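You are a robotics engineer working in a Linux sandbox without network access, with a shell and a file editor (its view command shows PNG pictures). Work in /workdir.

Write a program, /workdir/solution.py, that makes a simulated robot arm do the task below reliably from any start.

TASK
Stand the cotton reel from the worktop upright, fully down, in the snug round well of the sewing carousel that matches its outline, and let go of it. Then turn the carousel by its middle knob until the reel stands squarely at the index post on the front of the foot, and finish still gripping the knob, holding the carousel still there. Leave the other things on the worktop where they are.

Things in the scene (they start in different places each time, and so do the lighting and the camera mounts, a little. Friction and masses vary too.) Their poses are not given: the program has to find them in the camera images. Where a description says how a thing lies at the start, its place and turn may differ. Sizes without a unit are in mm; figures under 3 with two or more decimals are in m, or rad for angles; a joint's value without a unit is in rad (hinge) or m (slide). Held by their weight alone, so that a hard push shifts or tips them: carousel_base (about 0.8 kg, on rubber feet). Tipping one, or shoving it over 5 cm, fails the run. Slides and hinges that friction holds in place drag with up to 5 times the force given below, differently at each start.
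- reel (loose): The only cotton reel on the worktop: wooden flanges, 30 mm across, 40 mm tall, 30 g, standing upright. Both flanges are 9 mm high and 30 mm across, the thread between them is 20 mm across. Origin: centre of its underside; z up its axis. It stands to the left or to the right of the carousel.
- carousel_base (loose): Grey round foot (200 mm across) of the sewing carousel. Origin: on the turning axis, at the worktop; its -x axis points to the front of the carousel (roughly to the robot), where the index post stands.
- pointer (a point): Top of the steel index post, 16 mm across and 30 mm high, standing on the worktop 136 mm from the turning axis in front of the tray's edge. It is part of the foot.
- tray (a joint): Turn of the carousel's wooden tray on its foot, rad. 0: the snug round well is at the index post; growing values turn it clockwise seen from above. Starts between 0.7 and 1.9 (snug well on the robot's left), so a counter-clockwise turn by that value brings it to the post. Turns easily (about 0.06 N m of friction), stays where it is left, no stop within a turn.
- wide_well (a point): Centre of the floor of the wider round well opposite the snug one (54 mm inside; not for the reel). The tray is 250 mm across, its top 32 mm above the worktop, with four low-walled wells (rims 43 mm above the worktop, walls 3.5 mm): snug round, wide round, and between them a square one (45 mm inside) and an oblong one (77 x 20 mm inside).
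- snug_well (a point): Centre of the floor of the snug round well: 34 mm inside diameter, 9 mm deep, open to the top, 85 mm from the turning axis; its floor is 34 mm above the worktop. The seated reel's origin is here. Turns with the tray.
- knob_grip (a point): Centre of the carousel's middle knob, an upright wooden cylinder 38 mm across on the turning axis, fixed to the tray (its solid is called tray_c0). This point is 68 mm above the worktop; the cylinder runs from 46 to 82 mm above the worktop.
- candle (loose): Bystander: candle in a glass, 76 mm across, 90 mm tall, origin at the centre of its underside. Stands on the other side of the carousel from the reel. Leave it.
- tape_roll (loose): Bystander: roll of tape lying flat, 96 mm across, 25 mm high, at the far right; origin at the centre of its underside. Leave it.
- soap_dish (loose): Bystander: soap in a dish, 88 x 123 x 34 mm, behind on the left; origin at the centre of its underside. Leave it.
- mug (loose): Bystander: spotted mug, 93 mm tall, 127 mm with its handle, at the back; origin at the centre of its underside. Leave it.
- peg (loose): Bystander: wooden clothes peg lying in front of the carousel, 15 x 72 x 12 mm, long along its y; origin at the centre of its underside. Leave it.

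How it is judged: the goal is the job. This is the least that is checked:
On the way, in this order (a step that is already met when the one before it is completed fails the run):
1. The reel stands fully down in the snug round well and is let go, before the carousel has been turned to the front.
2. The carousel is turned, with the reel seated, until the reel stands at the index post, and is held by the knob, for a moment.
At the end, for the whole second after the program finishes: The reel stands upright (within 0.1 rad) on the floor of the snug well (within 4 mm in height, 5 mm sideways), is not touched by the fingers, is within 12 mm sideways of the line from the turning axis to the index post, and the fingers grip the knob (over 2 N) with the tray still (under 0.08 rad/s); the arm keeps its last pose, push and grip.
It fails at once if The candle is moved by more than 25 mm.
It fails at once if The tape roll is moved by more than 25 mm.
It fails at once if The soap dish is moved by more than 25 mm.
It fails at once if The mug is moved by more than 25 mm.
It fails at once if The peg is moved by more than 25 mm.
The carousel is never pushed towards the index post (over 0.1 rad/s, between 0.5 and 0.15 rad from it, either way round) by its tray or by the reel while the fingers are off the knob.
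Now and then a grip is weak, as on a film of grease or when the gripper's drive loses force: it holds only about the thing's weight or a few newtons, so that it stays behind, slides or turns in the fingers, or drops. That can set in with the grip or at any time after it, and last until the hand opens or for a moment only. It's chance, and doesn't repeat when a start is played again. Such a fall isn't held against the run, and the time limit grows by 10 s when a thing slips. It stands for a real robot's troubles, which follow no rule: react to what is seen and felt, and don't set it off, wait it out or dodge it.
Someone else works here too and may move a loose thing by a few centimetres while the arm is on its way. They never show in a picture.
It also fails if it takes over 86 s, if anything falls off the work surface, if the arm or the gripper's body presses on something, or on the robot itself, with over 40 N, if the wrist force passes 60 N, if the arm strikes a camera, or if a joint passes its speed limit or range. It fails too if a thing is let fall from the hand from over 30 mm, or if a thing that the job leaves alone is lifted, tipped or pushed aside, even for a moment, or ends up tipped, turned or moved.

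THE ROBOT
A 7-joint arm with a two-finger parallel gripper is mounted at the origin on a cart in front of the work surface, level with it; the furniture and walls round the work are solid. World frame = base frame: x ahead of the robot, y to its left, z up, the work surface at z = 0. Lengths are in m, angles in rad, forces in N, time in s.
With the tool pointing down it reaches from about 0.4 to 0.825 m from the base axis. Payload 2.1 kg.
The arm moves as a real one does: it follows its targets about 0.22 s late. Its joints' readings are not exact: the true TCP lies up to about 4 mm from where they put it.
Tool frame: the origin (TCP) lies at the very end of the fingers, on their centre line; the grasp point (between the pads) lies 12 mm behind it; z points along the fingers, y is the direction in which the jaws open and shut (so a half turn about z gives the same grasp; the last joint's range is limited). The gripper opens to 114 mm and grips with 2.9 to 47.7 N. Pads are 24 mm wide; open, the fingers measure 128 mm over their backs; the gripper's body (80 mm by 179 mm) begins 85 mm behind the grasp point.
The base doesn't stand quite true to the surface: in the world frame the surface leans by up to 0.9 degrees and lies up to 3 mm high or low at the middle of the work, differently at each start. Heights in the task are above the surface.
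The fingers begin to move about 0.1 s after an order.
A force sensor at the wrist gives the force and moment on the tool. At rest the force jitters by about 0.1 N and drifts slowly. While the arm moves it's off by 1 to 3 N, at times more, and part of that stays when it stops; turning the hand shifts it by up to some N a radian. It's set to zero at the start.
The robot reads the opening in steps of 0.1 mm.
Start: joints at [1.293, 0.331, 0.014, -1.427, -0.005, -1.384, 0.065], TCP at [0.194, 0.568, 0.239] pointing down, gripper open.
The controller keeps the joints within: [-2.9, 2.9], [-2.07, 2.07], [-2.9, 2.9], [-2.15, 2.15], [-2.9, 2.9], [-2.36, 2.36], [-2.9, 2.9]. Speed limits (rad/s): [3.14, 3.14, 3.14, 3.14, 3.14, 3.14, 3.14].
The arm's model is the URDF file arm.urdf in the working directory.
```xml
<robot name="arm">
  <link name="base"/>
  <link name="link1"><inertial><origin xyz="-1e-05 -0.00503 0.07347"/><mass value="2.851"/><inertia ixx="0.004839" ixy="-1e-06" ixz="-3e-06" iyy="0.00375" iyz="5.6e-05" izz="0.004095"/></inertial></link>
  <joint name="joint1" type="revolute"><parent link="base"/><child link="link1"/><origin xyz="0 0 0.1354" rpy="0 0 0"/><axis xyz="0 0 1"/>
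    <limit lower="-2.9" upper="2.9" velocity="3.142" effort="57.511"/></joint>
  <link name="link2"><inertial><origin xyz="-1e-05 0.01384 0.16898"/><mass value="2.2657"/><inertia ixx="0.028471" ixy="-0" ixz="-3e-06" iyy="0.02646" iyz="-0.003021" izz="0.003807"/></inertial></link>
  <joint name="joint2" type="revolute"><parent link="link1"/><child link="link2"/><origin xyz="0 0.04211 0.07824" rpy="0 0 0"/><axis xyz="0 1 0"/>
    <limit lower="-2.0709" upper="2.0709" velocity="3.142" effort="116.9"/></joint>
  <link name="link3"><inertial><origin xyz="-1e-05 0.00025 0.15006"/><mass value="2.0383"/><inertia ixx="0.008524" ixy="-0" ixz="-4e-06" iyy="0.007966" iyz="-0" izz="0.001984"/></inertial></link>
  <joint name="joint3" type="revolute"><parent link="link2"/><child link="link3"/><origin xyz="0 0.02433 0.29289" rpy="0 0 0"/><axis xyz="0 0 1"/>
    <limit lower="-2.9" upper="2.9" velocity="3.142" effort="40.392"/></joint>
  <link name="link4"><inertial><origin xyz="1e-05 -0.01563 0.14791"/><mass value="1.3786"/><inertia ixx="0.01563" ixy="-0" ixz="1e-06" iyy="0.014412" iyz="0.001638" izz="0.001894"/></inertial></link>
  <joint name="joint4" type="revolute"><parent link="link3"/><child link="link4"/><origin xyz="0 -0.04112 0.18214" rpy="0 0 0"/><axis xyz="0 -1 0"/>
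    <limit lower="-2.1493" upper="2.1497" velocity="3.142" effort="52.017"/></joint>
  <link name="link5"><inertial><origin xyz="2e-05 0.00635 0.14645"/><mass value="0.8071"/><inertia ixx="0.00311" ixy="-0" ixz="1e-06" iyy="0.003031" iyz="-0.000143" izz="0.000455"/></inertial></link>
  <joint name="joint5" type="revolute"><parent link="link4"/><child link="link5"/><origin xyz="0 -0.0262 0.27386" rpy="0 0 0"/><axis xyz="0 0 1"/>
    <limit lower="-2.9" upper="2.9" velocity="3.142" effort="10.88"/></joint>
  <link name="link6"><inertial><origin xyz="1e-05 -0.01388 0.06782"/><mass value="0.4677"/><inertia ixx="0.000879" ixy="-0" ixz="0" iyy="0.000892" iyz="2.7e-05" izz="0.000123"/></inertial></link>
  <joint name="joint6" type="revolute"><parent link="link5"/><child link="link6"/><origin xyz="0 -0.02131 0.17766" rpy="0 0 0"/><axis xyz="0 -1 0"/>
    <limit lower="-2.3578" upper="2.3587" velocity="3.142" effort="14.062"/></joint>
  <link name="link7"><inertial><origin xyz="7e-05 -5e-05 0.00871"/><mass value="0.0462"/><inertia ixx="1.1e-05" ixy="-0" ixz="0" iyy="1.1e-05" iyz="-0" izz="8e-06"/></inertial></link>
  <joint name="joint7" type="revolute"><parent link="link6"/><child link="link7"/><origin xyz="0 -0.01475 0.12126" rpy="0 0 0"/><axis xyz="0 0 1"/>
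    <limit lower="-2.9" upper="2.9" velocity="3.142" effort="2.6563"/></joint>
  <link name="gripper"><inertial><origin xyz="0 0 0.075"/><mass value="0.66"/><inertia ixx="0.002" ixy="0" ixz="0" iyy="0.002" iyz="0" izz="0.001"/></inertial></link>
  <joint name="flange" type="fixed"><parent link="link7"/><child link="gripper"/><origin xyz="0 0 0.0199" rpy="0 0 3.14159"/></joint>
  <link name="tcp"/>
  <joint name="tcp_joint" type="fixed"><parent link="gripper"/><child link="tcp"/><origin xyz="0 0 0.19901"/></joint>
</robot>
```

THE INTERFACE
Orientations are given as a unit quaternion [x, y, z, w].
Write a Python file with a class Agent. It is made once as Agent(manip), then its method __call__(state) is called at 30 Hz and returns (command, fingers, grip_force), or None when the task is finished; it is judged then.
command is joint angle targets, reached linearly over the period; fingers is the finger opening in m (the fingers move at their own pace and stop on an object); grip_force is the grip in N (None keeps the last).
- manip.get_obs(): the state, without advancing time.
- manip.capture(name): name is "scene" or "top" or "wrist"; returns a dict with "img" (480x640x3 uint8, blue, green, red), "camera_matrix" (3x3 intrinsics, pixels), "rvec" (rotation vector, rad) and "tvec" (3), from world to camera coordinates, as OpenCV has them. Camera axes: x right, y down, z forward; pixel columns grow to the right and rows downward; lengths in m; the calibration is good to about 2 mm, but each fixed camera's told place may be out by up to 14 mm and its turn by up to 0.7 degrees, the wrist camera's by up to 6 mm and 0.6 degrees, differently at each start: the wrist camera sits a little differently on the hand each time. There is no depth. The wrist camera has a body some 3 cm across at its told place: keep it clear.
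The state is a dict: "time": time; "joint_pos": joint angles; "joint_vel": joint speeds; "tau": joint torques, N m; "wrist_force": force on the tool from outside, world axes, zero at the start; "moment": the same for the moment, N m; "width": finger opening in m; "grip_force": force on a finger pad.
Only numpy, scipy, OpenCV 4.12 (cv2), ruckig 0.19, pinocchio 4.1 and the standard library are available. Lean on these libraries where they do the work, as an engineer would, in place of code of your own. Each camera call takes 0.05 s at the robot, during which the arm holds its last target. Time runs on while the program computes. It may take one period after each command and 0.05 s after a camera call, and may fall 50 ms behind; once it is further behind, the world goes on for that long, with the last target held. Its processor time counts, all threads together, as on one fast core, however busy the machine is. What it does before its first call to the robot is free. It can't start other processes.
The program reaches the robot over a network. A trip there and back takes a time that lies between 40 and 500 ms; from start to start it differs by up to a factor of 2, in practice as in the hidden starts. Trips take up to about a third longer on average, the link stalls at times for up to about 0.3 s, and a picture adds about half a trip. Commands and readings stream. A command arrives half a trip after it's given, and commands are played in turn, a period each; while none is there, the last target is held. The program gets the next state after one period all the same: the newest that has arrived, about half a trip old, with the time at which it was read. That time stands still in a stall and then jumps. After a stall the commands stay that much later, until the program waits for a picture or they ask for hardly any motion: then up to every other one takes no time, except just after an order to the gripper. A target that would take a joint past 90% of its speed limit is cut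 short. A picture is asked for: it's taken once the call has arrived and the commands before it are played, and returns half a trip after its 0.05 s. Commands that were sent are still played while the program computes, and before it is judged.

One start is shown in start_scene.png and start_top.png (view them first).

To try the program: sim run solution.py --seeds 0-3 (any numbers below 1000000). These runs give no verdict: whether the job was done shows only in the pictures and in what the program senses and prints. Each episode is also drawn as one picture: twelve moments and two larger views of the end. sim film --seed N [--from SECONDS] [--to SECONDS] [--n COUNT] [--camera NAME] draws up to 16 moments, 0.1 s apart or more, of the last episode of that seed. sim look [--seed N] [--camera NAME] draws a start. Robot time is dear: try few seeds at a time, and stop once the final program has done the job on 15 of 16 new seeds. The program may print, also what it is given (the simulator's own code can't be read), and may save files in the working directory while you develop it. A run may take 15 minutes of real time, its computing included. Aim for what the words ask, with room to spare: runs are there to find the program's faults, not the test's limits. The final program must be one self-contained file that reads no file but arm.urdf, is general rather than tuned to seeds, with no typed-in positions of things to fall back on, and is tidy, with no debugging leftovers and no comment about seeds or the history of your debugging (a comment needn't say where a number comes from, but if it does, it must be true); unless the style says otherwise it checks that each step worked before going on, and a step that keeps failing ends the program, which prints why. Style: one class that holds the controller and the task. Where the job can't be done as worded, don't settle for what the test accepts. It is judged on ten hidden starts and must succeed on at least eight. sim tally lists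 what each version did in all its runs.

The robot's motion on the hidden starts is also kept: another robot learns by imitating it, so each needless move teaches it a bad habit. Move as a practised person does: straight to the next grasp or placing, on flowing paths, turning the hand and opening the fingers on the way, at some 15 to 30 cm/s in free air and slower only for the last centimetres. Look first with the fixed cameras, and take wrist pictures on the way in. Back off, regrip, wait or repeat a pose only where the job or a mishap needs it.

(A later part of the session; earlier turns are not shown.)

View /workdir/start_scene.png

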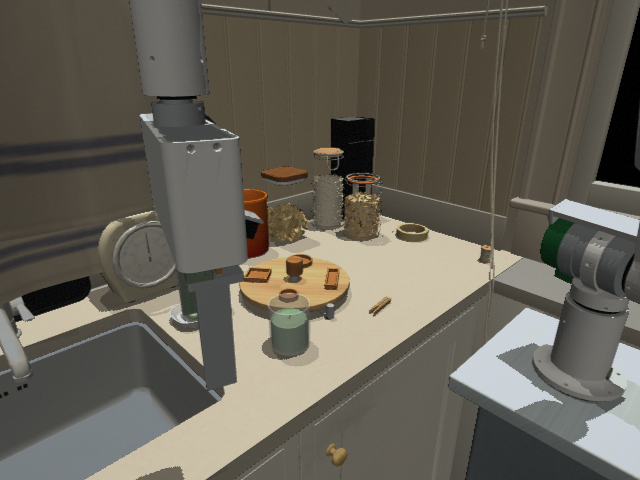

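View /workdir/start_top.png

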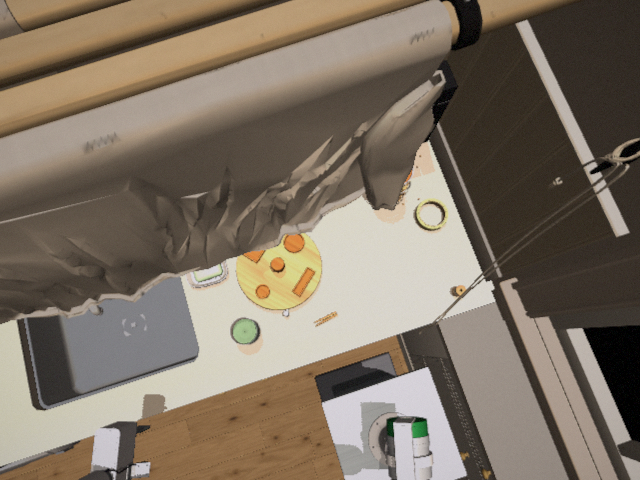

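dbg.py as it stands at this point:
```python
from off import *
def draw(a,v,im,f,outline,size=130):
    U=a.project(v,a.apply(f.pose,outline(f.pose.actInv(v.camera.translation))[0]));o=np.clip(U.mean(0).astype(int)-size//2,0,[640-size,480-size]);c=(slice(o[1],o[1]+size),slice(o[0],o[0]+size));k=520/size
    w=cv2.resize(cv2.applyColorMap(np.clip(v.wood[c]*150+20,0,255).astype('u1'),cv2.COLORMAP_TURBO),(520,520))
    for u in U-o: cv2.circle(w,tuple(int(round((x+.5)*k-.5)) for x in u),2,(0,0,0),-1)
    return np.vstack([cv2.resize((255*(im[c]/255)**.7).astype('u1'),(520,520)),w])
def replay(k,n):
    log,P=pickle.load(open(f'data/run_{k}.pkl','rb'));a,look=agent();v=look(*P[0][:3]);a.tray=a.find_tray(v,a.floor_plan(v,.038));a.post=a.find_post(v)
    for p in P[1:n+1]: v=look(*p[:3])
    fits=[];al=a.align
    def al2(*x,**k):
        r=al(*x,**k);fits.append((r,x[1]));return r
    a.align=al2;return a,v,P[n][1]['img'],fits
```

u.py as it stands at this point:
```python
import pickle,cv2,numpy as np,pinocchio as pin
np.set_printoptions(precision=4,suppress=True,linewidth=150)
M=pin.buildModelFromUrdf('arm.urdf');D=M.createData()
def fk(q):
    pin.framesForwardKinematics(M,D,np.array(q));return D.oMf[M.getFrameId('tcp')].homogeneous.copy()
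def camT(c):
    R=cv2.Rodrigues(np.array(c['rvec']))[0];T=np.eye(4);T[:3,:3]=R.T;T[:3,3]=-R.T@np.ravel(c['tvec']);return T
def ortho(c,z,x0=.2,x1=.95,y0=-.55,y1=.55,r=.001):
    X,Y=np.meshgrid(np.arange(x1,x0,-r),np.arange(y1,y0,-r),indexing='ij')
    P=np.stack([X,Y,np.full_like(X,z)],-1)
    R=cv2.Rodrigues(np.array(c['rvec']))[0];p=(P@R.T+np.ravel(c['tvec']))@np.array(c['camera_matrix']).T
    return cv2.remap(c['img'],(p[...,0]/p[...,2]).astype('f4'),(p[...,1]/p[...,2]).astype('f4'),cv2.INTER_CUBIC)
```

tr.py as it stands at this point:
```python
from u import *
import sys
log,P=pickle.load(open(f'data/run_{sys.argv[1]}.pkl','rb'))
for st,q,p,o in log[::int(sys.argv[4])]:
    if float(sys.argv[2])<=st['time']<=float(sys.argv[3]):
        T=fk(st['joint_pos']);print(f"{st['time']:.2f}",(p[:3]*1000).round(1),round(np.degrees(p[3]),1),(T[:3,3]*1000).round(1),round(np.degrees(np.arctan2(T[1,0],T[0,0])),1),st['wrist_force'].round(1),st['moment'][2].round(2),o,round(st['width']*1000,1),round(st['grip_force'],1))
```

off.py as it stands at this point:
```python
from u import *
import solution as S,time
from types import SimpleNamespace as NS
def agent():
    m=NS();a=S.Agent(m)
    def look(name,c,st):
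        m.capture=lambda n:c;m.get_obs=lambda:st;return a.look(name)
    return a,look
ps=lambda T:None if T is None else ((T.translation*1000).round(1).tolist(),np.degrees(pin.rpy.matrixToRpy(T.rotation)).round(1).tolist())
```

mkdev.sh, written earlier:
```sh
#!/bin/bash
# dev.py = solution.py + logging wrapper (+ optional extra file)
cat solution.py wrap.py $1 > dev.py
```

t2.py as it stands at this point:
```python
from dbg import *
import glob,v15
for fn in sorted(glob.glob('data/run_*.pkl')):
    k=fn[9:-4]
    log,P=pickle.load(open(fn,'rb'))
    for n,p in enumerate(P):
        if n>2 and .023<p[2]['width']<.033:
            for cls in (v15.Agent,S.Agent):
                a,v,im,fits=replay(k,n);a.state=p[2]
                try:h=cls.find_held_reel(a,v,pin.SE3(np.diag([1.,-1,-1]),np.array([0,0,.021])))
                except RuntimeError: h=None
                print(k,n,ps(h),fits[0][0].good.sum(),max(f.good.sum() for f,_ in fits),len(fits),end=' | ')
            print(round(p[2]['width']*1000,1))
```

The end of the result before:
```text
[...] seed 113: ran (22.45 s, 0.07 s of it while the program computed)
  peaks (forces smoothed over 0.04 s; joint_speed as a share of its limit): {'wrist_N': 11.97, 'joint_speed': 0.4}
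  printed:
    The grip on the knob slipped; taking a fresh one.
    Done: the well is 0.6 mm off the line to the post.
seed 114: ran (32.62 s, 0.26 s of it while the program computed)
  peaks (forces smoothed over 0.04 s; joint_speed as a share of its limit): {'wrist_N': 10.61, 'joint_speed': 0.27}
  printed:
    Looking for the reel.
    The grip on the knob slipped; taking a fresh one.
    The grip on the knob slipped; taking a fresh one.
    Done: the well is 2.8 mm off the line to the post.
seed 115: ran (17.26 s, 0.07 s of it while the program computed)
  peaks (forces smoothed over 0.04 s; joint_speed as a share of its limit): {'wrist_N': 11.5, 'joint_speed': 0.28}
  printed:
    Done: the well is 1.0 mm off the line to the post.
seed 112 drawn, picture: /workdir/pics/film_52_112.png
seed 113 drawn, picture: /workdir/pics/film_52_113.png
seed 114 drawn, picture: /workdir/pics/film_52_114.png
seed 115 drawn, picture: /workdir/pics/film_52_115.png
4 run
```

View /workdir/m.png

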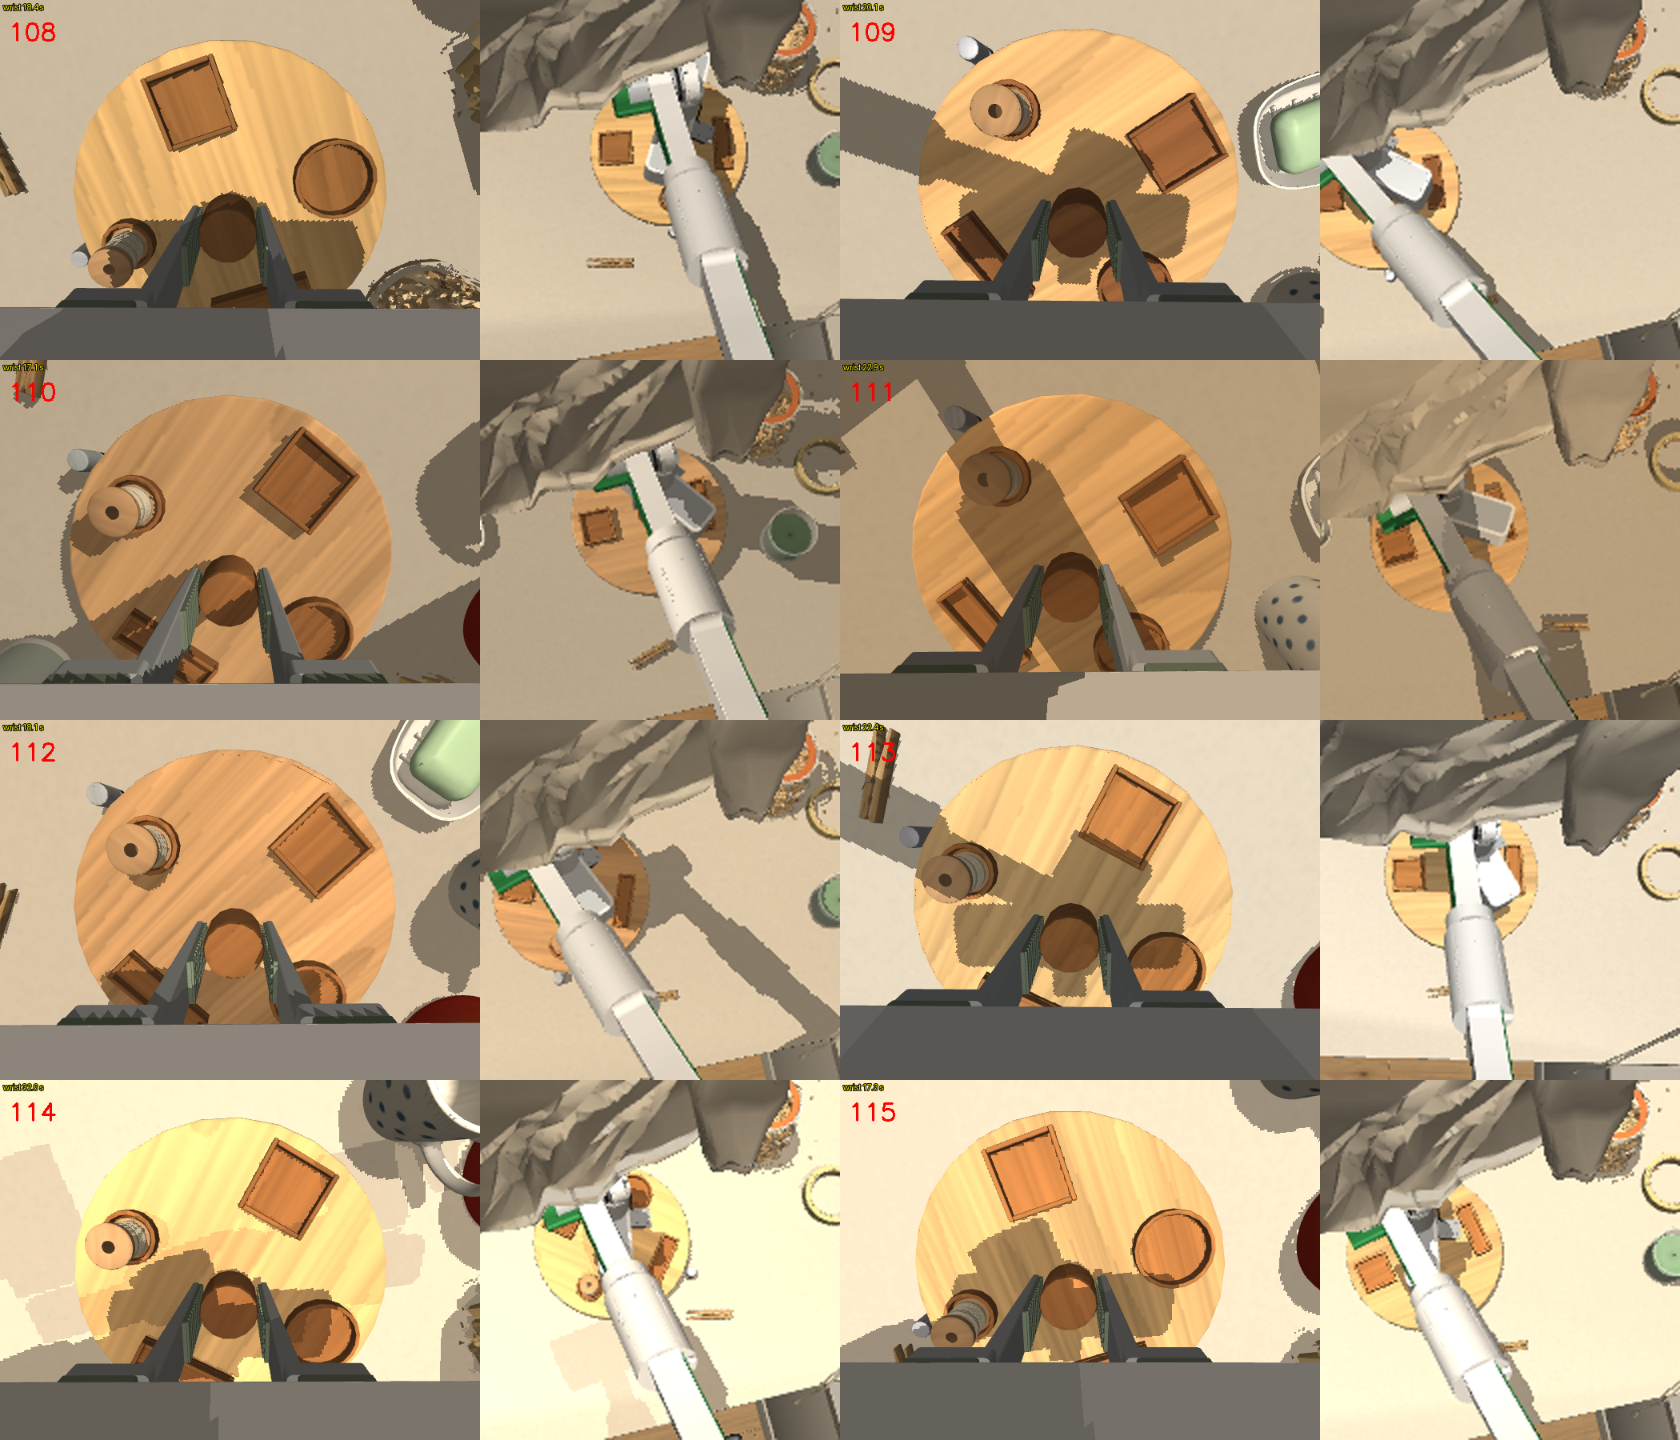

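```bash
cd /workdir && ./mkdev.sh && sim run dev.py --seeds 114
```

View /workdir/pics/film_52_114.png

```text
seed 114: ran (19.94 s, 0.08 s of it while the program computed)
  peaks (forces smoothed over 0.04 s; joint_speed as a share of its limit): {'wrist_N': 11.59, 'joint_speed': 0.27}
  printed:
        find_tray ([542.2, 34.1, 0.0], [0.0, 0.0, 106.2])
        find_post 187.7
        grasp_pose ([45.0, -7.0, 7.0], 45)
      t=0.00 cpu 148ms
        fits 83/85 82/112 241/302
        find_reel ([343.3, -269.4, -3.3], [-0.1, -0.4, 0.0])
        grasp_pose ([45.0, 0.0, 0.0], 49)
      t=4.71 cpu 24ms
        fits 89/90 115/116
        find_held_reel ([0.6, 0.5, 18.9], [179.5, -0.1, 0.0])
        find_tray ([560.3, 49.7, -2.9], [-0.3, 0.3, 106.3])
        find_post None
      t=9.67 cpu 41ms
        fits 80/90 48/122 73/75 228/237
        find_tray ([560.4, 49.5, -3.3], [-0.5, 0.4, 106.3])
        find_post None
        reel_seated True
      t=13.62 cpu 51ms
        fits 87/90 81/81 218/235 52/116
        find_tray ([559.5, 49.6, -3.4], [-0.0, 0.2, -172.9])
        find_post 188.0
        reel_seated True
    Done: the well is 1.3 mm off the line to the post.
      t=18.07 cpu 35ms
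    log 97075 end 18.075 grip 35.0 F [-1.1  1.3 11.3]
        fits 74/90 72/76 189/212 45/116
seed 114 drawn, picture: /workdir/pics/film_53_114.png
1 run
```

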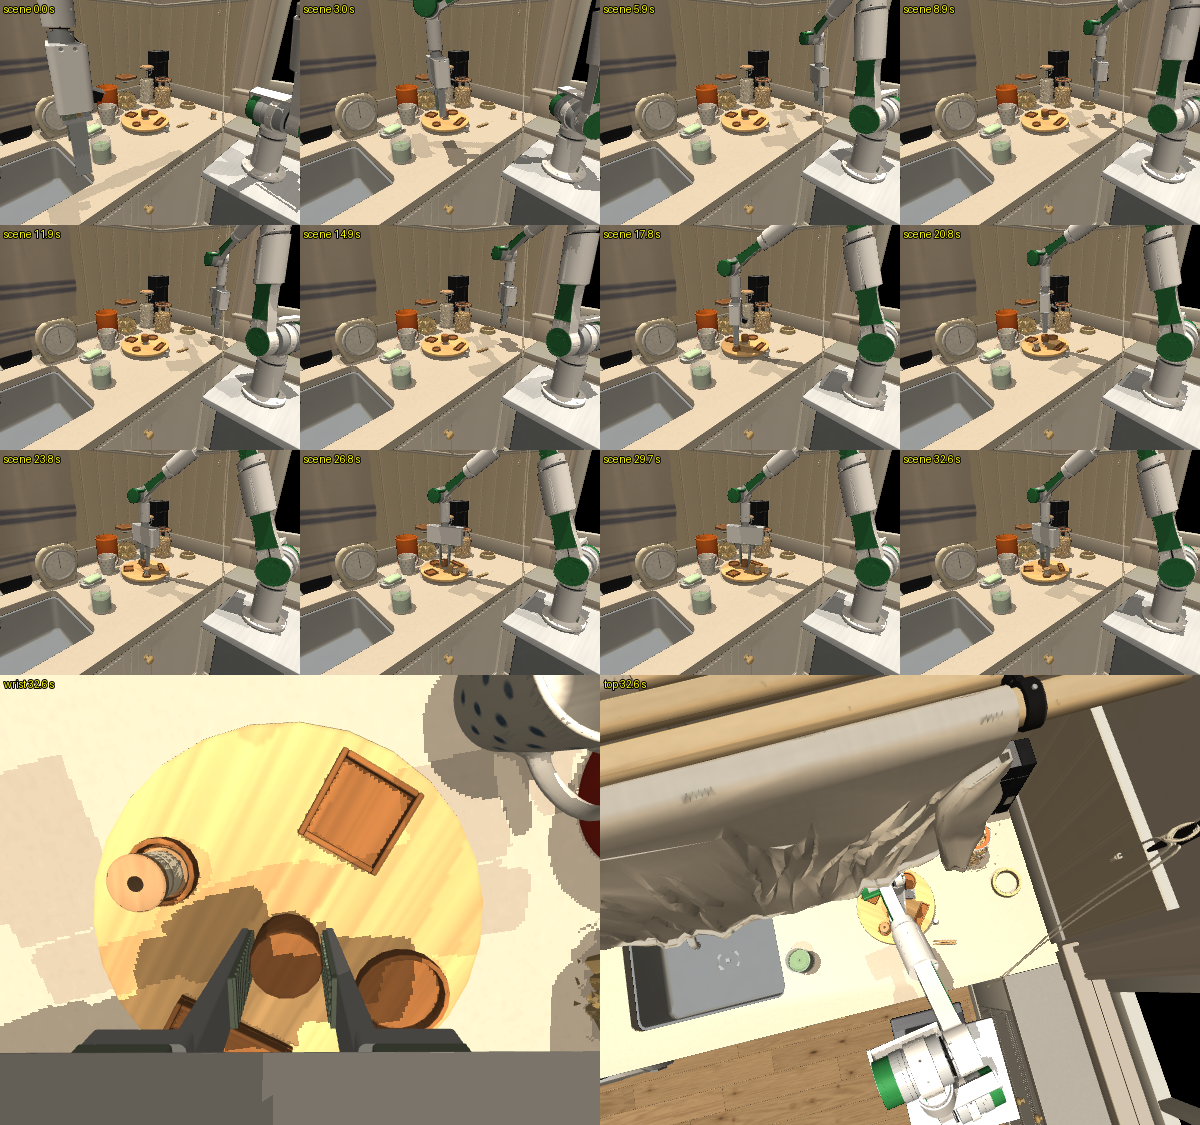

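```bash
cd /workdir && python3 -c "
import cv2,numpy as np
a=cv2.imread('pics/film_52_114.png');b=cv2.imread('pics/film_53_114.png')
z=lambda im:cv2.resize(im[850:980,830:980],None,fx=5,fy=5,interpolation=cv2.INTER_CUBIC)
r1=np.hstack([z(a),z(b)])
cells=[a[225+100:225+150,900+110:900+200]]+[a[550:600,300*i+110:300*i+200] for i in range(4)]
r2=np.hstack([cv2.resize(c,(500,278),interpolation=cv2.INTER_CUBIC) for c in cells[:3]]);r3=np.hstack([cv2.resize(c,(500,278),interpolation=cv2.INTER_CUBIC) for c in cells[3:]]+[cv2.resize(b[675:,:600],(500,278))])
cv2.imwrite('m.png',np.vstack([r1,r2,r3]))"
cat > t3.py <<'E'
from dbg import *
log,P=pickle.load(open('data/run_97075.pkl','rb'))
ims=[]
for n in (0,3,4,5):
    a,v,im,f=replay(97075,n)
    ims.append(np.vstack([im,cv2.applyColorMap(np.clip(v.wood*250+50,0,255).astype('u1'),cv2.COLORMAP_TURBO)]))
cv2.imwrite('m2.png',cv2.resize(np.hstack(ims),None,fx=.75,fy=.75))
E
python3 t3.py
```

View /workdir/m.png

View /workdir/m2.png

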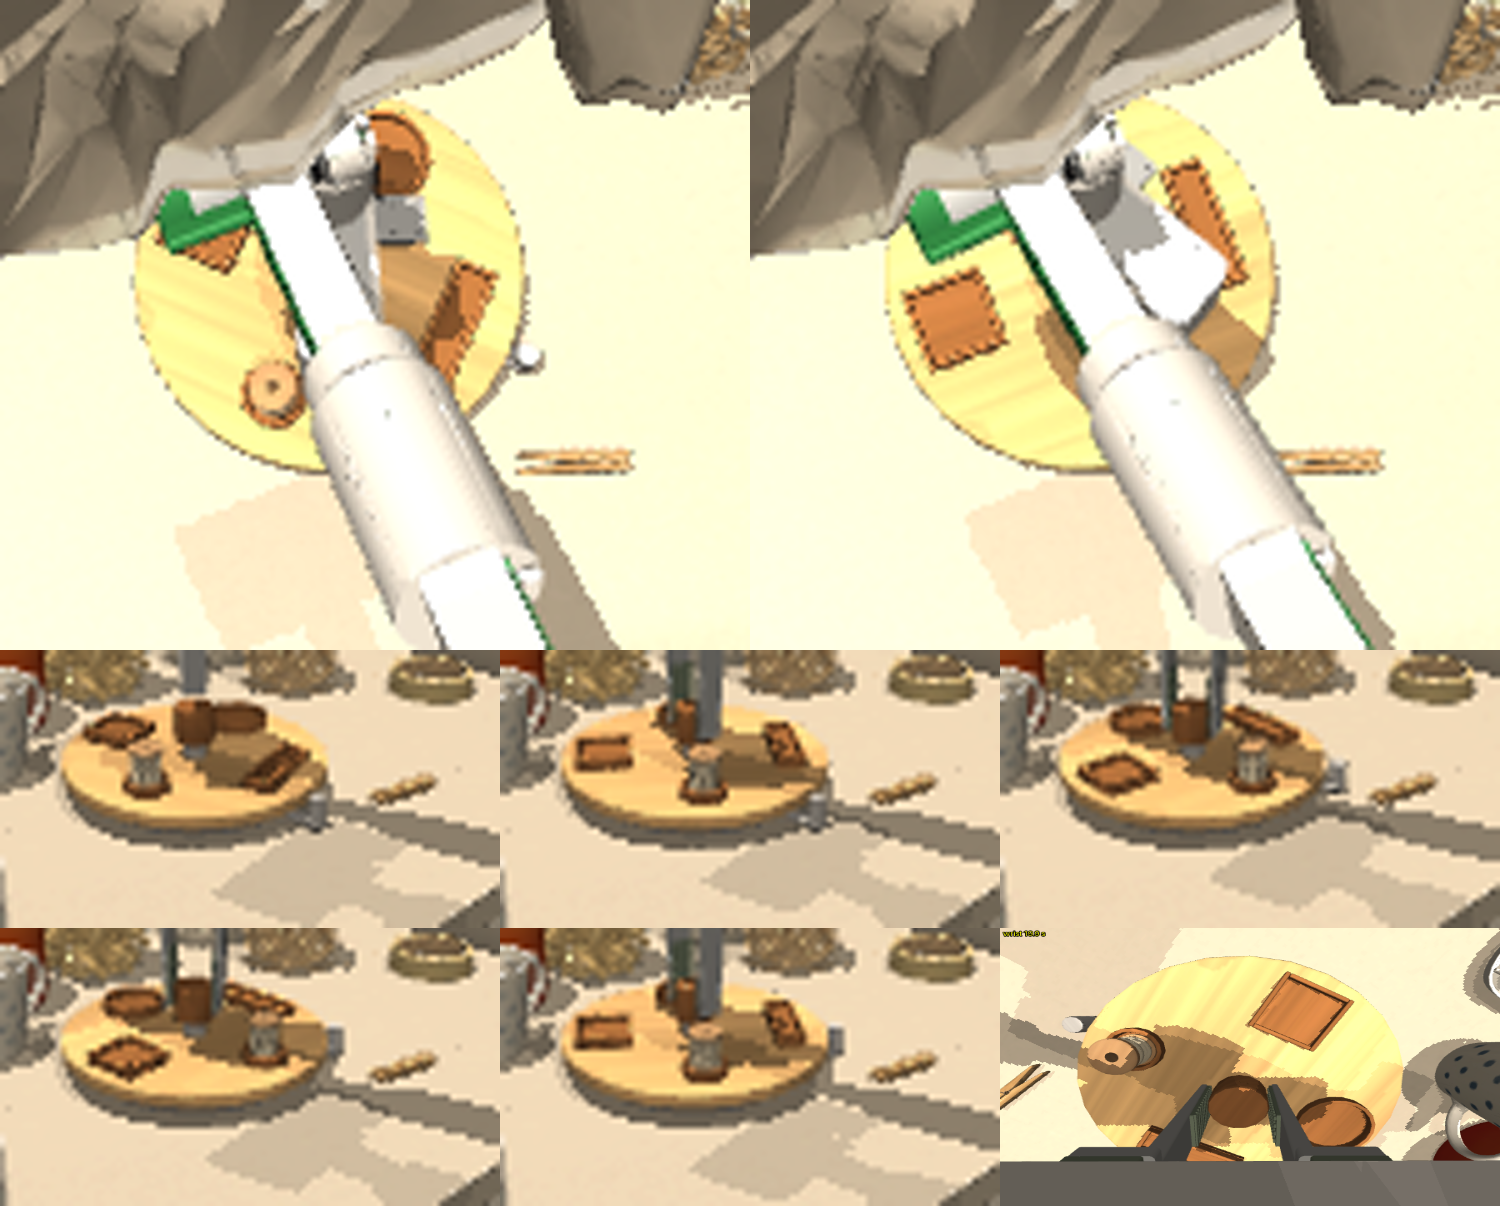

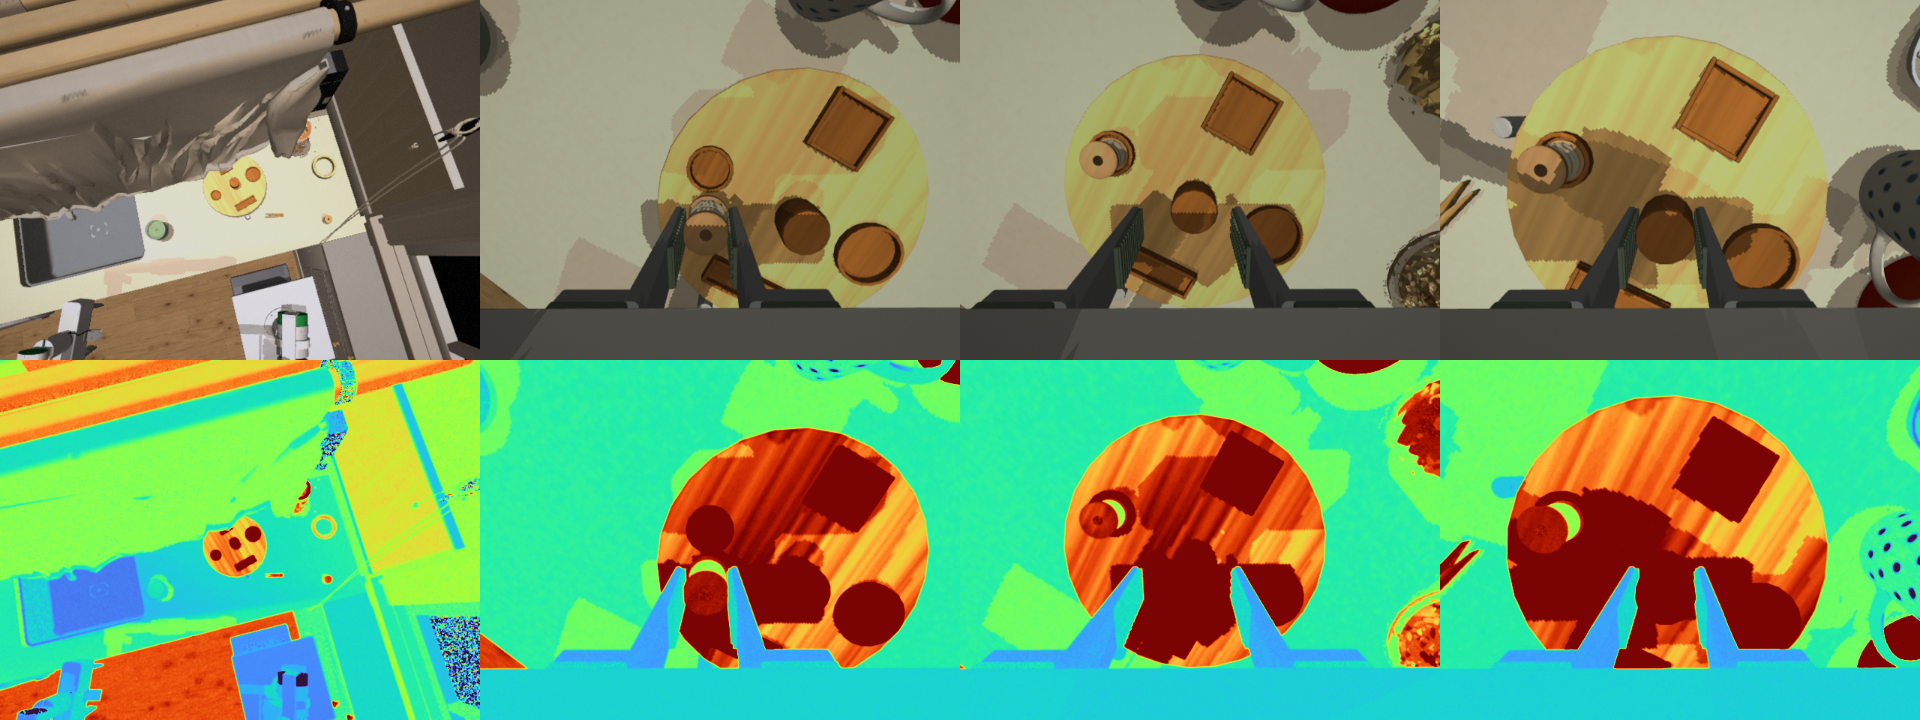

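```bash
cd /workdir && cat > t4.py <<'E'
from u import *
import glob
for fn in sorted(glob.glob('data/run_*.pkl')):
    log,P=pickle.load(open(fn,'rb'))
    for i in range(1,len(log)):
        if log[i][3]==0 and log[i-1][3]==.06:
            out=[]
            for j in (0,15,25,35,50,70,90):
                if i+j<len(log):
                    st,q,p,o=log[i+j];out.append(f"{(fk(st['joint_pos'])[2,3]-p[2])*1000:5.1f}/{st['wrist_force'][2]:5.1f}/{st['grip_force']:2.0f}/{st['moment'][2]:5.2f}")
            print(fn[9:-4].ljust(6),*out,sep=' | ')
E
python3 t4.py; python3 tr.py 97075 13.6 18.1 3
```

```bash
cd /workdir && cat > t5.py <<'E'
from off import *
import glob
from scipy.ndimage import maximum_filter1d
UP=S.UP
def scores(a,view):
    x,y,z=a.tray.translation
    b=np.pi+np.arange(-np.pi,np.pi,.005)
    feet=np.c_[x+.136*np.cos(b),y+.136*np.sin(b),0*b+z]
    body=np.vstack([np.c_[a.circle(0.006,10)[0],np.full(10,z)] for z in (0.012,0.021,.03)])
    px=a.project(view,feet[:,None]+body);wood,free=a.sample(view.wood,px),a.sample(view.free,px)>.9
    bare=free&(wood<.38);fr=np.abs(b-np.pi)<.7
    old=(np.clip(np.median(wood[fr][bare[fr]])-wood,0,.3)*free).mean(1) if bare[fr].any() else 0*b
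    level=(wood*bare).sum(1)/np.maximum(bare.sum(1),1);level=np.where(bare.sum(1)>=3,level,np.nan)
    sides=np.fmin(np.roll(level,32),np.roll(level,-32));both=np.minimum(np.roll(level,32),np.roll(level,-32))
    f=lambda ref:np.nan_to_num((np.clip(ref[:,None]-wood,0,.3)*free).mean(1))
    pl=a.floor_plan(view,0.,(x,y),(.21,.21));w=a.sample(view.wood,a.project(view,pl.points));ok=(pl.free>.99)&(w<.38)
    q=np.percentile(w[ok],20)
    return b,old,f(both),f(np.minimum(both,q)),f(np.fmin(sides,q)),q
def rep(tag,a,v,post):
    b,*ss,q=scores(a,v);near=np.abs(b-post)<.06;far=(np.abs(b-post)>.2)&(np.abs(b-np.pi)<1.1)
    print(tag.ljust(12),f'q{q:.2f}',*[f'{s[near].max():.3f}@{np.degrees(b[near][s[near].argmax()]-post):4.1f}/{s[far].max():.3f}' for s in ss],sep='  ')
for fn in sorted(glob.glob('data/run_*.pkl')):
    log,P=pickle.load(open(fn,'rb'));a,look=agent()
    if '10916' in fn: continue
    for i,p in enumerate(P):
        v=look(*p[:3])
        if i==0: a.tray=a.find_tray(v,a.floor_plan(v,.038));post=a.post=a.find_post(v);rep(fn[9:-4]+' top',a,v,post)
        elif i>2:
            t=a.tray;a.update_carousel(v,False)
            if a.tray is not t: rep(f'   {i}/{len(P)-1}',a,v,post)
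E
python3 t5.py
```

```text
1737   |  34.2/  0.4/ 0/ 0.01 |   4.1/ -0.1/ 0/-0.00 |   0.5/  0.7/35/-0.02 |   0.5/  1.8/35/ 0.00 |   0.3/ 11.5/35/-0.29 |   0.4/ 11.0/35/-0.26 |   0.4/ 11.3/35/-0.28
19219  |  25.2/ -0.1/ 0/-0.01 |   1.3/ -0.1/ 0/ 0.01 |   0.4/  1.0/35/-0.01 |   0.4/  3.0/35/-0.00 |   0.3/ 10.7/35/-0.15 |   0.4/ 10.8/35/-0.15 |   0.4/ 11.3/35/-0.12
26956  |  12.8/ -0.2/ 0/-0.02 |   0.7/ -0.1/ 0/ 0.00 |   0.2/  0.4/35/ 0.00 |   0.2/  1.5/35/ 0.01 |   0.1/  8.6/35/-0.12 |   0.2/  8.3/35/-0.08
28771  |  18.6/  0.1/ 0/-0.03 |   0.6/  0.1/ 0/-0.00 |   0.5/  2.2/35/ 0.00 |   0.3/ 10.1/35/-0.24 |   0.3/ 11.8/35/-0.23 |   0.4/ 12.1/35/-0.23
30517  |  20.0/  0.7/ 0/ 0.00 |   0.7/ -0.2/ 0/ 0.01 |   0.5/  1.5/35/-0.02 |   0.4/  2.7/ 3/-0.09 |  -2.6/  2.8/ 3/-0.09 |  -3.8/  0.2/ 3/-0.11 |  -0.9/ -5.8/ 3/-0.01
30517  |   2.7/ -0.1/ 0/ 0.00 |   1.7/ -0.1/ 0/ 0.00 |   1.2/  4.1/35/ 0.01 |   1.2/  8.6/35/-0.28 |   1.2/ 11.0/35/-0.22 |   1.2/ 11.5/35/-0.20
31067  |  20.9/ -0.2/ 0/-0.00 |   0.8/ -0.2/ 0/ 0.00 |   0.5/  1.7/35/-0.01 |   0.5/  4.0/35/-0.10 |   0.4/ 10.4/35/-0.12 |   0.4/  9.8/35/-0.09
42181  |  36.8/ -0.1/ 0/ 0.02 |   4.9/ -0.1/ 0/ 0.02 |   0.5/  0.6/35/ 0.01 |   0.4/  2.6/35/ 0.02 |   0.3/ 12.4/35/-0.28 |   0.3/ 12.7/35/-0.29 |   0.4/ 13.7/35/-0.29
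48547  |  22.1/ -0.2/ 0/ 0.00 |   0.8/ -0.0/ 0/-0.01 |   0.7/  2.2/35/-0.00 |   0.6/  8.0/35/-0.17 |   0.5/ 10.6/35/-0.17 |   0.6/ 11.3/35/-0.19 |  -0.9/  0.1/ 0/-0.03
48547  |  -0.9/ -0.1/ 0/-0.01 |  -0.7/ -0.0/ 0/-0.03 |  -0.7/ -2.0/35/-0.03
52989  |  26.7/ -0.2/ 0/ 0.01 |   1.8/  0.0/ 0/-0.00 |   0.4/  1.1/35/ 0.01 |   0.4/  2.9/35/ 0.01 |   0.3/ 11.5/35/-0.08 |   0.3/ 11.8/35/-0.08 |   0.4/ 12.1/35/-0.09
53626  |  24.9/  0.0/ 0/-0.01 |   0.9/  0.1/ 0/-0.01 |   0.5/  1.7/35/-0.00 |   0.4/  6.8/35/-0.35 |   0.4/ 12.0/35/-0.30 |   0.4/ 11.5/35/-0.30 |   0.4/ 12.1/35/-0.31
53626  |  -0.9/  0.1/ 0/-0.01 |  -0.2/ -0.1/ 0/ 0.01 |  -0.1/ -0.2/35/ 0.02
56     |  29.9/  0.3/ 0/ 0.01 |   2.0/  0.1/ 0/ 0.01 |  -0.3/ -0.0/ 0/ 0.00 |  -0.3/ -0.6/35/ 0.00 |  -0.3/  1.4/35/-0.21 |  -0.3/  0.8/35/-0.21
60545  |  21.4/ -0.2/ 0/-0.00 |   0.7/  0.1/ 0/-0.01 |   0.6/  3.3/35/-0.00 |   0.5/ 10.3/35/-0.22 |   0.4/ 13.6/35/-0.20 |   0.5/ 13.4/35/-0.20
78821  |  22.6/ -0.0/ 0/ 0.00 |   1.1/ -0.1/ 0/ 0.02 |   0.5/  1.4/35/-0.03 |   0.4/  4.7/35/-0.13 |   0.4/ 10.1/35/-0.12 |   0.4/ 10.9/35/-0.07
80465  |  21.8/ -0.3/ 0/-0.01 |   0.9/ -0.1/ 0/ 0.01 |   0.4/  1.3/35/-0.02 |   0.4/  2.8/35/-0.17 |   0.3/  9.4/35/-0.16 |   0.4/ 10.2/35/-0.16 |   0.4/ 10.2/35/-0.15
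85389  |  19.2/  0.2/ 0/ 0.01 |   0.7/ -0.0/ 0/-0.01 |   0.4/  1.3/35/ 0.01 |   0.4/  6.0/35/-0.24 |   0.3/  9.8/35/-0.16 |   0.4/  9.8/35/-0.19
97075  |  22.5/  0.2/ 0/ 0.02 |   1.0/ -0.3/ 0/ 0.01 |   0.5/  1.4/35/-0.00 |   0.5/  3.3/35/-0.03 |   0.4/ 10.3/35/-0.21 |   0.4/ 11.2/35/-0.23 |   0.4/ 11.1/35/-0.22
14.14 [559.6  50.  101.9] 45.1 [559.2  53.1 102.3] 45.3 [-0.2 -0.2 -0.2] 0.02 0.06 60.0 0.0
14.24 [559.7  49.9  98.3] 45.1 [559.4  51.7 102.2] 45.3 [-0.1 -0.5 -0.1] 0.02 0.06 60.0 0.0
14.33 [559.8  49.9  89.5] 45.1 [559.5  50.5 102.1] 45.2 [-0.1 -0.6 -0.2] -0.01 0.06 60.0 0.0
14.44 [559.9  49.8  79.7] 45.1 [559.6  50.4 102.1] 45.2 [-0.1 -0.5 -0.4] -0.01 0.06 60.0 0.0
14.53 [559.9  49.8  72.8] 45.1 [559.6  50.2 102.1] 45.1 [-0.2 -0.4 -0.4] -0.01 0.06 60.0 0.0
14.64 [559.9  49.8  66.8] 45.1 [559.8  49.6 101.5] 45.1 [-0.1 -0.3 -0.1] -0.01 0.06 60.0 0.0
14.73 [559.9  49.8  60.8] 45.1 [561.3  49.2  99. ] 45.0 [-0.5 -0.4  0.2] -0.01 0.06 60.0 0.0
14.84 [559.9  49.8  55.2] 45.1 [562.1  49.5  91. ] 45.0 [-0.1 -0.3 -0.3] 0.02 0.06 60.0 0.0
14.94 [559.9  49.8  52.7] 45.1 [560.9  49.4  82.5] 45.0 [ 0.4 -0.   0.1] 0.02 0.06 60.0 0.0
15.04 [559.9  49.8  52.7] 45.1 [560.5  49.6  75.2] 45.1 [-0.3 -0.3  0.2] 0.02 0.0 60.0 0.0
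15.12 [559.9  49.8  52.7] 45.1 [560.3  49.7  70.2] 45.1 [-0.4 -0.2  0. ] 0.01 0.0 60.0 0.0
15.24 [559.9  49.8  52.7] 45.1 [560.1  49.8  62.4] 45.1 [ 0.2 -0.6 -0.4] 0.01 0.0 60.0 0.0
15.29 [559.9  49.8  52.7] 45.1 [560.   49.8  59.7] 45.1 [-0.  -0.3 -0.3] -0.01 0.0 60.0 0.0
15.43 [559.9  49.8  52.7] 45.1 [559.8  49.8  55.1] 45.1 [-0.1 -0.4 -0.3] 0.01 0.0 60.0 0.0
15.53 [559.9  49.8  52.7] 45.1 [559.9  49.8  53.7] 45.1 [ 0.  -0.5 -0.3] 0.01 0.0 50.6 0.0
15.62 [559.9  49.8  52.7] 45.1 [560.   49.8  53.2] 45.1 [-0.  -0.4 -0.3] 0.01 0.0 38.8 0.0
15.74 [559.9  49.8  52.7] 45.3 [559.9  49.8  53.2] 45.1 [-0.1 -0.4  0.9] 0.01 0.0 37.4 35.0
15.83 [559.9  49.8  52.7] 47.0 [559.9  49.8  53.1] 45.1 [-0.3 -0.3  1.2] -0.01 0.0 37.4 35.0
15.93 [559.9  49.8  52.7] 50.6 [559.9  49.8  53.2] 45.1 [-0.1 -0.3  1.6] 0.01 0.0 37.4 35.0
16.01 [559.9  49.8  52.7] 55.5 [559.9  49.8  53.1] 45.1 [-0.2 -0.1  1.8] 0.01 0.0 37.4 35.0
16.12 [559.9  49.8  52.7] 60.7 [559.9  49.8  53.1] 45.1 [-0.3 -0.3  2.5] -0.02 0.0 37.4 35.0
16.24 [559.9  49.8  52.7] 65.8 [559.9  49.8  53.1] 45.2 [-0.2 -0.1  3.7] -0.24 0.0 37.4 35.0
16.32 [559.9  49.8  52.7] 71.0 [559.9  49.8  53.1] 46.8 [-0.5  0.2  6.4] -0.22 0.0 37.4 35.0
16.44 [559.9  49.8  52.7] 76.1 [559.9  49.8  53. ] 50.4 [-1.3  0.1  9.8] -0.23 0.0 37.4 35.0
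16.53 [559.9  49.8  52.7] 81.3 [559.9  49.8  53. ] 54.2 [-1.5  0.9 10.6] -0.24 0.0 37.4 35.0
16.61 [559.9  49.8  52.7] 86.4 [559.8  49.8  53. ] 57.6 [-1.2  0.4 10.5] -0.21 0.0 37.4 35.0
16.73 [559.9  49.8  52.7] 91.6 [559.8  49.9  53. ] 63.3 [-1.1  0.4 10.6] -0.22 0.0 37.4 35.0
16.83 [559.9  49.8  52.7] 96.8 [559.8  49.9  53. ] 68.2 [-1.   0.5 10.8] -0.22 0.0 37.4 35.0
16.94 [559.9  49.8  52.7] 101.9 [559.8  49.9  53. ] 73.7 [-1.3  0.6 10.4] -0.23 0.0 37.4 35.0
17.04 [559.9  49.8  52.7] 107.1 [559.8  49.9  53. ] 78.8 [-1.1  1.1 11.2] -0.21 0.0 37.4 35.0
17.11 [559.9  49.8  52.7] 112.2 [559.8  49.9  53. ] 82.2 [-1.6  1.2 11.1] -0.24 0.0 37.4 35.0
17.24 [559.9  49.8  52.7] 117.4 [559.7  49.9  53.1] 89.0 [-1.2  0.9 10.6] -0.22 0.0 37.4 35.0
17.34 [559.9  49.8  52.7] 122.1 [559.7  50.   53. ] 94.2 [-0.8  1.3 11.1] -0.22 0.0 37.4 35.0
17.43 [559.9  49.8  52.7] 125.2 [559.7  50.   53.1] 98.9 [-1.3  1.2 11.3] -0.24 0.0 37.4 35.0
17.51 [559.9  49.8  52.7] 126.4 [559.7  50.   53.1] 102.8 [-1.   1.5 11.2] -0.22 0.0 37.4 35.0
17.64 [559.9  49.8  52.7] 126.5 [559.6  50.   53.1] 109.7 [-1.6  1.2 11.1] -0.23 0.0 37.4 35.0
17.73 [559.9  49.8  52.7] 126.5 [559.6  50.   53.1] 114.3 [-1.5  1.  11.2] -0.22 0.0 37.4 35.0
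17.84 [559.9  49.8  52.7] 126.5 [559.6  49.9  53.1] 119.3 [-1.8  1.2 11.3] -0.22 0.0 37.4 35.0
17.91 [559.9  49.8  52.7] 126.5 [559.6  49.9  53.1] 121.6 [-1.7  1.3 11.1] -0.21 0.0 37.4 35.0
18.04 [559.9  49.8  52.7] 126.5 [559.6  49.9  53.1] 124.5 [-1.7  1.2 11.1] -0.22 0.0 37.4 35.0
```

```text
1737 top      q0.26  0.166@-0.2/0.006  0.167@-0.2/0.006  0.167@-0.2/0.006  0.167@-0.2/0.006
   3/5        q0.25  0.000@-3.4/0.003  0.000@-3.4/0.004  0.000@-3.4/0.001  0.000@-3.4/0.001
   4/5        q0.25  0.093@ 0.1/0.002  0.000@-3.4/0.005  0.000@-3.4/0.001  0.091@ 0.1/0.001
   5/5        q0.25  0.183@ 0.1/0.003  0.183@ 0.4/0.006  0.182@ 0.1/0.002  0.182@ 0.1/0.002
19219 top     q0.19  0.174@ 0.0/0.008  0.177@ 0.0/0.017  0.165@ 0.0/0.002  0.165@ 0.0/0.002
   6/8        q0.28  0.000@-3.4/0.008  0.000@-3.4/0.004  0.000@-3.4/0.001  0.000@-3.4/0.001
   7/8        q0.28  0.000@-3.4/0.002  0.000@-3.4/0.007  0.000@-3.4/0.001  0.000@-3.4/0.001
   8/8        q0.28  0.159@ 0.6/0.003  0.161@ 0.6/0.005  0.155@ 0.6/0.002  0.155@ 0.6/0.002
26956 top     q0.21  0.128@-0.1/0.004  0.129@-0.1/0.004  0.126@-0.1/0.003  0.126@-0.1/0.003
   3/7        q0.21  0.158@-0.4/0.014  0.154@-0.4/0.005  0.154@-0.4/0.005  0.154@-0.4/0.005
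   5/7        q0.21  0.000@-3.2/0.009  0.000@-3.2/0.005  0.000@-3.2/0.005  0.000@-3.2/0.005
   6/7        q0.22  0.137@-0.1/0.007  0.133@-0.1/0.009  0.133@-0.1/0.007  0.133@-0.1/0.007
   7/7        q0.21  0.154@ 0.2/0.010  0.147@ 0.2/0.012  0.147@ 0.2/0.001  0.147@ 0.2/0.001
28771 top     q0.11  0.066@ 0.0/0.004  0.066@ 0.0/0.008  0.064@ 0.0/0.003  0.064@ 0.0/0.003
   3/5        q0.15  0.000@-3.4/0.002  0.000@-3.4/0.027  0.000@-3.4/0.001  0.000@-3.4/0.001
   4/5        q0.16  0.097@ 0.6/0.003  0.000@-3.4/0.014  0.000@-3.4/0.002  0.095@ 0.6/0.002
   5/5        q0.15  0.147@ 0.9/0.004  0.146@ 0.9/0.012  0.137@ 0.9/0.000  0.137@ 0.9/0.000
30517 top     q0.22  0.135@ 0.0/0.002  0.134@ 0.0/0.004  0.134@ 0.0/0.001  0.134@ 0.0/0.001
   3/6        q0.19  0.125@-0.5/0.006  0.000@-3.4/0.004  0.000@-3.4/0.000  0.107@-0.5/0.000
   4/6        q0.21  0.148@-0.2/0.003  0.149@-0.2/0.004  0.145@-0.2/0.000  0.145@-0.2/0.000
   5/6        q0.21  0.166@ 0.0/0.004  0.163@ 0.0/0.005  0.162@ 0.0/0.000  0.162@ 0.0/0.000
   6/6        q0.21  0.168@-0.2/0.004  0.169@-0.2/0.006  0.164@-0.2/0.000  0.164@-0.2/0.000
31067 top     q0.27  0.148@ 0.2/0.003  0.149@ 0.2/0.004  0.141@ 0.2/0.000  0.141@ 0.2/0.000
   3/5        q0.28  0.000@-3.3/0.004  0.000@-3.3/0.004  0.000@-3.3/0.002  0.000@-3.3/0.002
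   4/5        q0.28  0.172@ 0.5/0.002  0.173@ 0.2/0.004  0.169@ 0.5/0.001  0.169@ 0.5/0.001
   5/5        q0.28  0.194@ 0.8/0.003  0.192@ 0.8/0.007  0.192@ 0.8/0.002  0.192@ 0.8/0.002
42181 top     q0.14  0.096@-0.1/0.005  0.107@-0.1/0.010  0.091@-0.1/0.001  0.091@-0.1/0.001
   3/5        q0.17  0.000@-3.2/0.002  0.000@-3.2/0.007  0.000@-3.2/0.000  0.000@-3.2/0.000
   4/5        q0.17  0.003@ 3.3/0.019  0.000@-3.2/0.007  0.000@-3.2/0.002  0.000@ 3.3/0.002
   5/5        q0.16  0.165@-0.9/0.006  0.169@-0.7/0.008  0.158@-0.9/0.001  0.158@-0.9/0.001
48547 top     q0.30  0.159@ 0.0/0.006  0.158@ 0.0/0.005  0.156@ 0.0/0.003  0.156@ 0.0/0.003
   3/6        q0.32  0.000@-3.4/0.003  0.000@-3.4/0.003  0.000@-3.4/0.002  0.000@-3.4/0.002
   4/6        q0.32  0.161@ 0.6/0.005  0.161@ 0.6/0.004  0.160@ 0.6/0.004  0.160@ 0.6/0.004
   5/6        q0.32  0.188@ 0.6/0.005  0.185@ 0.6/0.005  0.181@ 0.6/0.001  0.181@ 0.6/0.001
   6/6        q0.32  0.186@ 0.6/0.006  0.181@ 0.6/0.004  0.179@ 0.6/0.001  0.179@ 0.6/0.001
52989 top     q0.17  0.124@-0.1/0.011  0.144@-0.1/0.017  0.111@-0.1/0.001  0.111@-0.1/0.001
   3/5        q0.27  0.000@-3.2/0.020  0.000@-3.2/0.004  0.000@-3.2/0.000  0.000@-3.2/0.019
   4/5        q0.27  0.068@ 0.2/0.004  0.000@-3.2/0.005  0.000@-3.2/0.002  0.067@ 0.2/0.002
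   5/5        q0.27  0.154@-0.1/0.006  0.154@-0.1/0.007  0.150@-0.1/0.003  0.150@-0.1/0.003
53626 top     q0.23  0.164@-0.1/0.003  0.165@-0.1/0.004  0.162@-0.1/0.002  0.162@-0.1/0.002
   3/6        q0.18  0.000@-3.2/0.002  0.000@-3.2/0.004  0.000@-3.2/0.000  0.000@-3.2/0.000
   4/6        q0.18  0.000@-3.2/0.004  0.000@-3.2/0.012  0.000@-3.2/0.002  0.000@-3.2/0.002
   5/6        q0.17  0.188@ 0.2/0.008  0.188@ 0.8/0.016  0.174@ 0.2/0.001  0.174@ 0.2/0.001
   6/6        q0.17  0.186@ 0.2/0.008  0.187@ 0.5/0.017  0.173@ 0.2/0.001  0.173@ 0.2/0.001
56 top        q0.13  0.086@-0.1/0.006  0.085@-0.4/0.005  0.084@-0.1/0.004  0.084@-0.1/0.004
   3/9        q0.21  0.129@ 0.2/0.003  0.063@-2.4/0.003  0.063@-2.4/0.000  0.120@ 0.2/0.000
   4/9        q0.21  0.148@ 0.5/0.011  0.148@ 0.8/0.039  0.139@ 0.5/0.004  0.139@ 0.5/0.004
   5/9        q0.21  0.250@ 0.5/0.077  0.177@ 0.5/0.008  0.168@ 0.5/0.002  0.168@ 0.5/0.002
   7/9        q0.21  0.134@ 0.2/0.054  0.174@-0.4/0.066  0.120@ 0.2/0.002  0.120@ 0.2/0.002
   8/9        q0.21  0.131@ 0.2/0.009  0.128@ 0.2/0.010  0.119@ 0.2/0.001  0.119@ 0.2/0.001
   9/9        q0.20  0.158@ 0.8/0.013  0.151@ 0.8/0.015  0.141@ 0.8/0.001  0.141@ 0.8/0.001
60545 top     q0.25  0.145@-0.1/0.004  0.144@-0.1/0.008  0.140@-0.1/0.002  0.140@-0.1/0.002
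   3/5        q0.23  0.000@-3.2/0.002  0.000@-3.2/0.003  0.000@-3.2/0.000  0.000@-3.2/0.000
   4/5        q0.23  0.135@ 0.2/0.002  0.137@ 0.2/0.004  0.133@ 0.2/0.001  0.133@ 0.2/0.001
   5/5        q0.23  0.177@ 0.2/0.003  0.179@ 0.2/0.005  0.172@ 0.2/0.001  0.172@ 0.2/0.001
78821 top     q0.15  0.093@ 0.2/0.005  0.093@ 0.2/0.008  0.087@ 0.2/0.001  0.087@ 0.2/0.001
   3/6        q0.20  0.000@-3.2/0.005  0.000@-3.2/0.003  0.000@-3.2/0.003  0.000@-3.2/0.003
   4/6        q0.20  0.000@-3.2/0.003  0.000@-3.2/0.003  0.000@-3.2/0.002  0.000@-3.2/0.002
   5/6        q0.20  0.147@ 0.8/0.002  0.153@ 0.8/0.005  0.145@ 0.8/0.001  0.145@ 0.8/0.001
   6/6        q0.20  0.176@ 0.2/0.003  0.177@ 0.2/0.005  0.174@ 0.2/0.002  0.174@ 0.2/0.002
80465 top     q0.17  0.124@ 0.2/0.015  0.142@ 0.2/0.014  0.109@ 0.2/0.005  0.109@ 0.2/0.005
   3/5        q0.22  0.001@-3.3/0.005  0.000@-3.3/0.008  0.000@-3.3/0.000  0.000@-3.3/0.000
   4/5        q0.22  0.069@ 0.5/0.004  0.000@-3.3/0.011  0.000@-3.3/0.000  0.065@ 0.5/0.000
   5/5        q0.22  0.136@ 1.0/0.005  0.138@ 1.0/0.006  0.129@ 1.0/0.000  0.129@ 1.0/0.000
85389 top     q0.28  0.173@ 0.1/0.004  0.176@ 0.1/0.004  0.169@ 0.1/0.001  0.169@ 0.1/0.001
   3/5        q0.30  0.000@-3.4/0.003  0.000@-3.4/0.003  0.000@-3.4/0.001  0.000@-3.4/0.001
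   4/5        q0.30  0.183@ 0.1/0.007  0.184@ 0.1/0.004  0.180@ 0.1/0.003  0.180@ 0.1/0.003
   5/5        q0.30  0.240@ 0.1/0.010  0.241@ 0.1/0.005  0.236@ 0.1/0.005  0.236@ 0.1/0.005
97075 top     q0.10  0.071@-0.1/0.012  0.073@-0.1/0.008  0.062@-0.1/0.003  0.062@-0.1/0.003
   3/5        q0.16  0.004@-3.0/0.083  0.000@-3.2/0.003  0.000@-3.2/0.001  0.001@-3.0/0.001
   4/5        q0.16  0.002@ 1.3/0.044  0.000@-3.2/0.011  0.000@-3.2/0.001  0.001@ 1.3/0.001
   5/5        q0.16  0.145@-0.1/0.078  0.146@ 0.2/0.016  0.073@-0.1/0.001  0.073@-0.1/0.001
```

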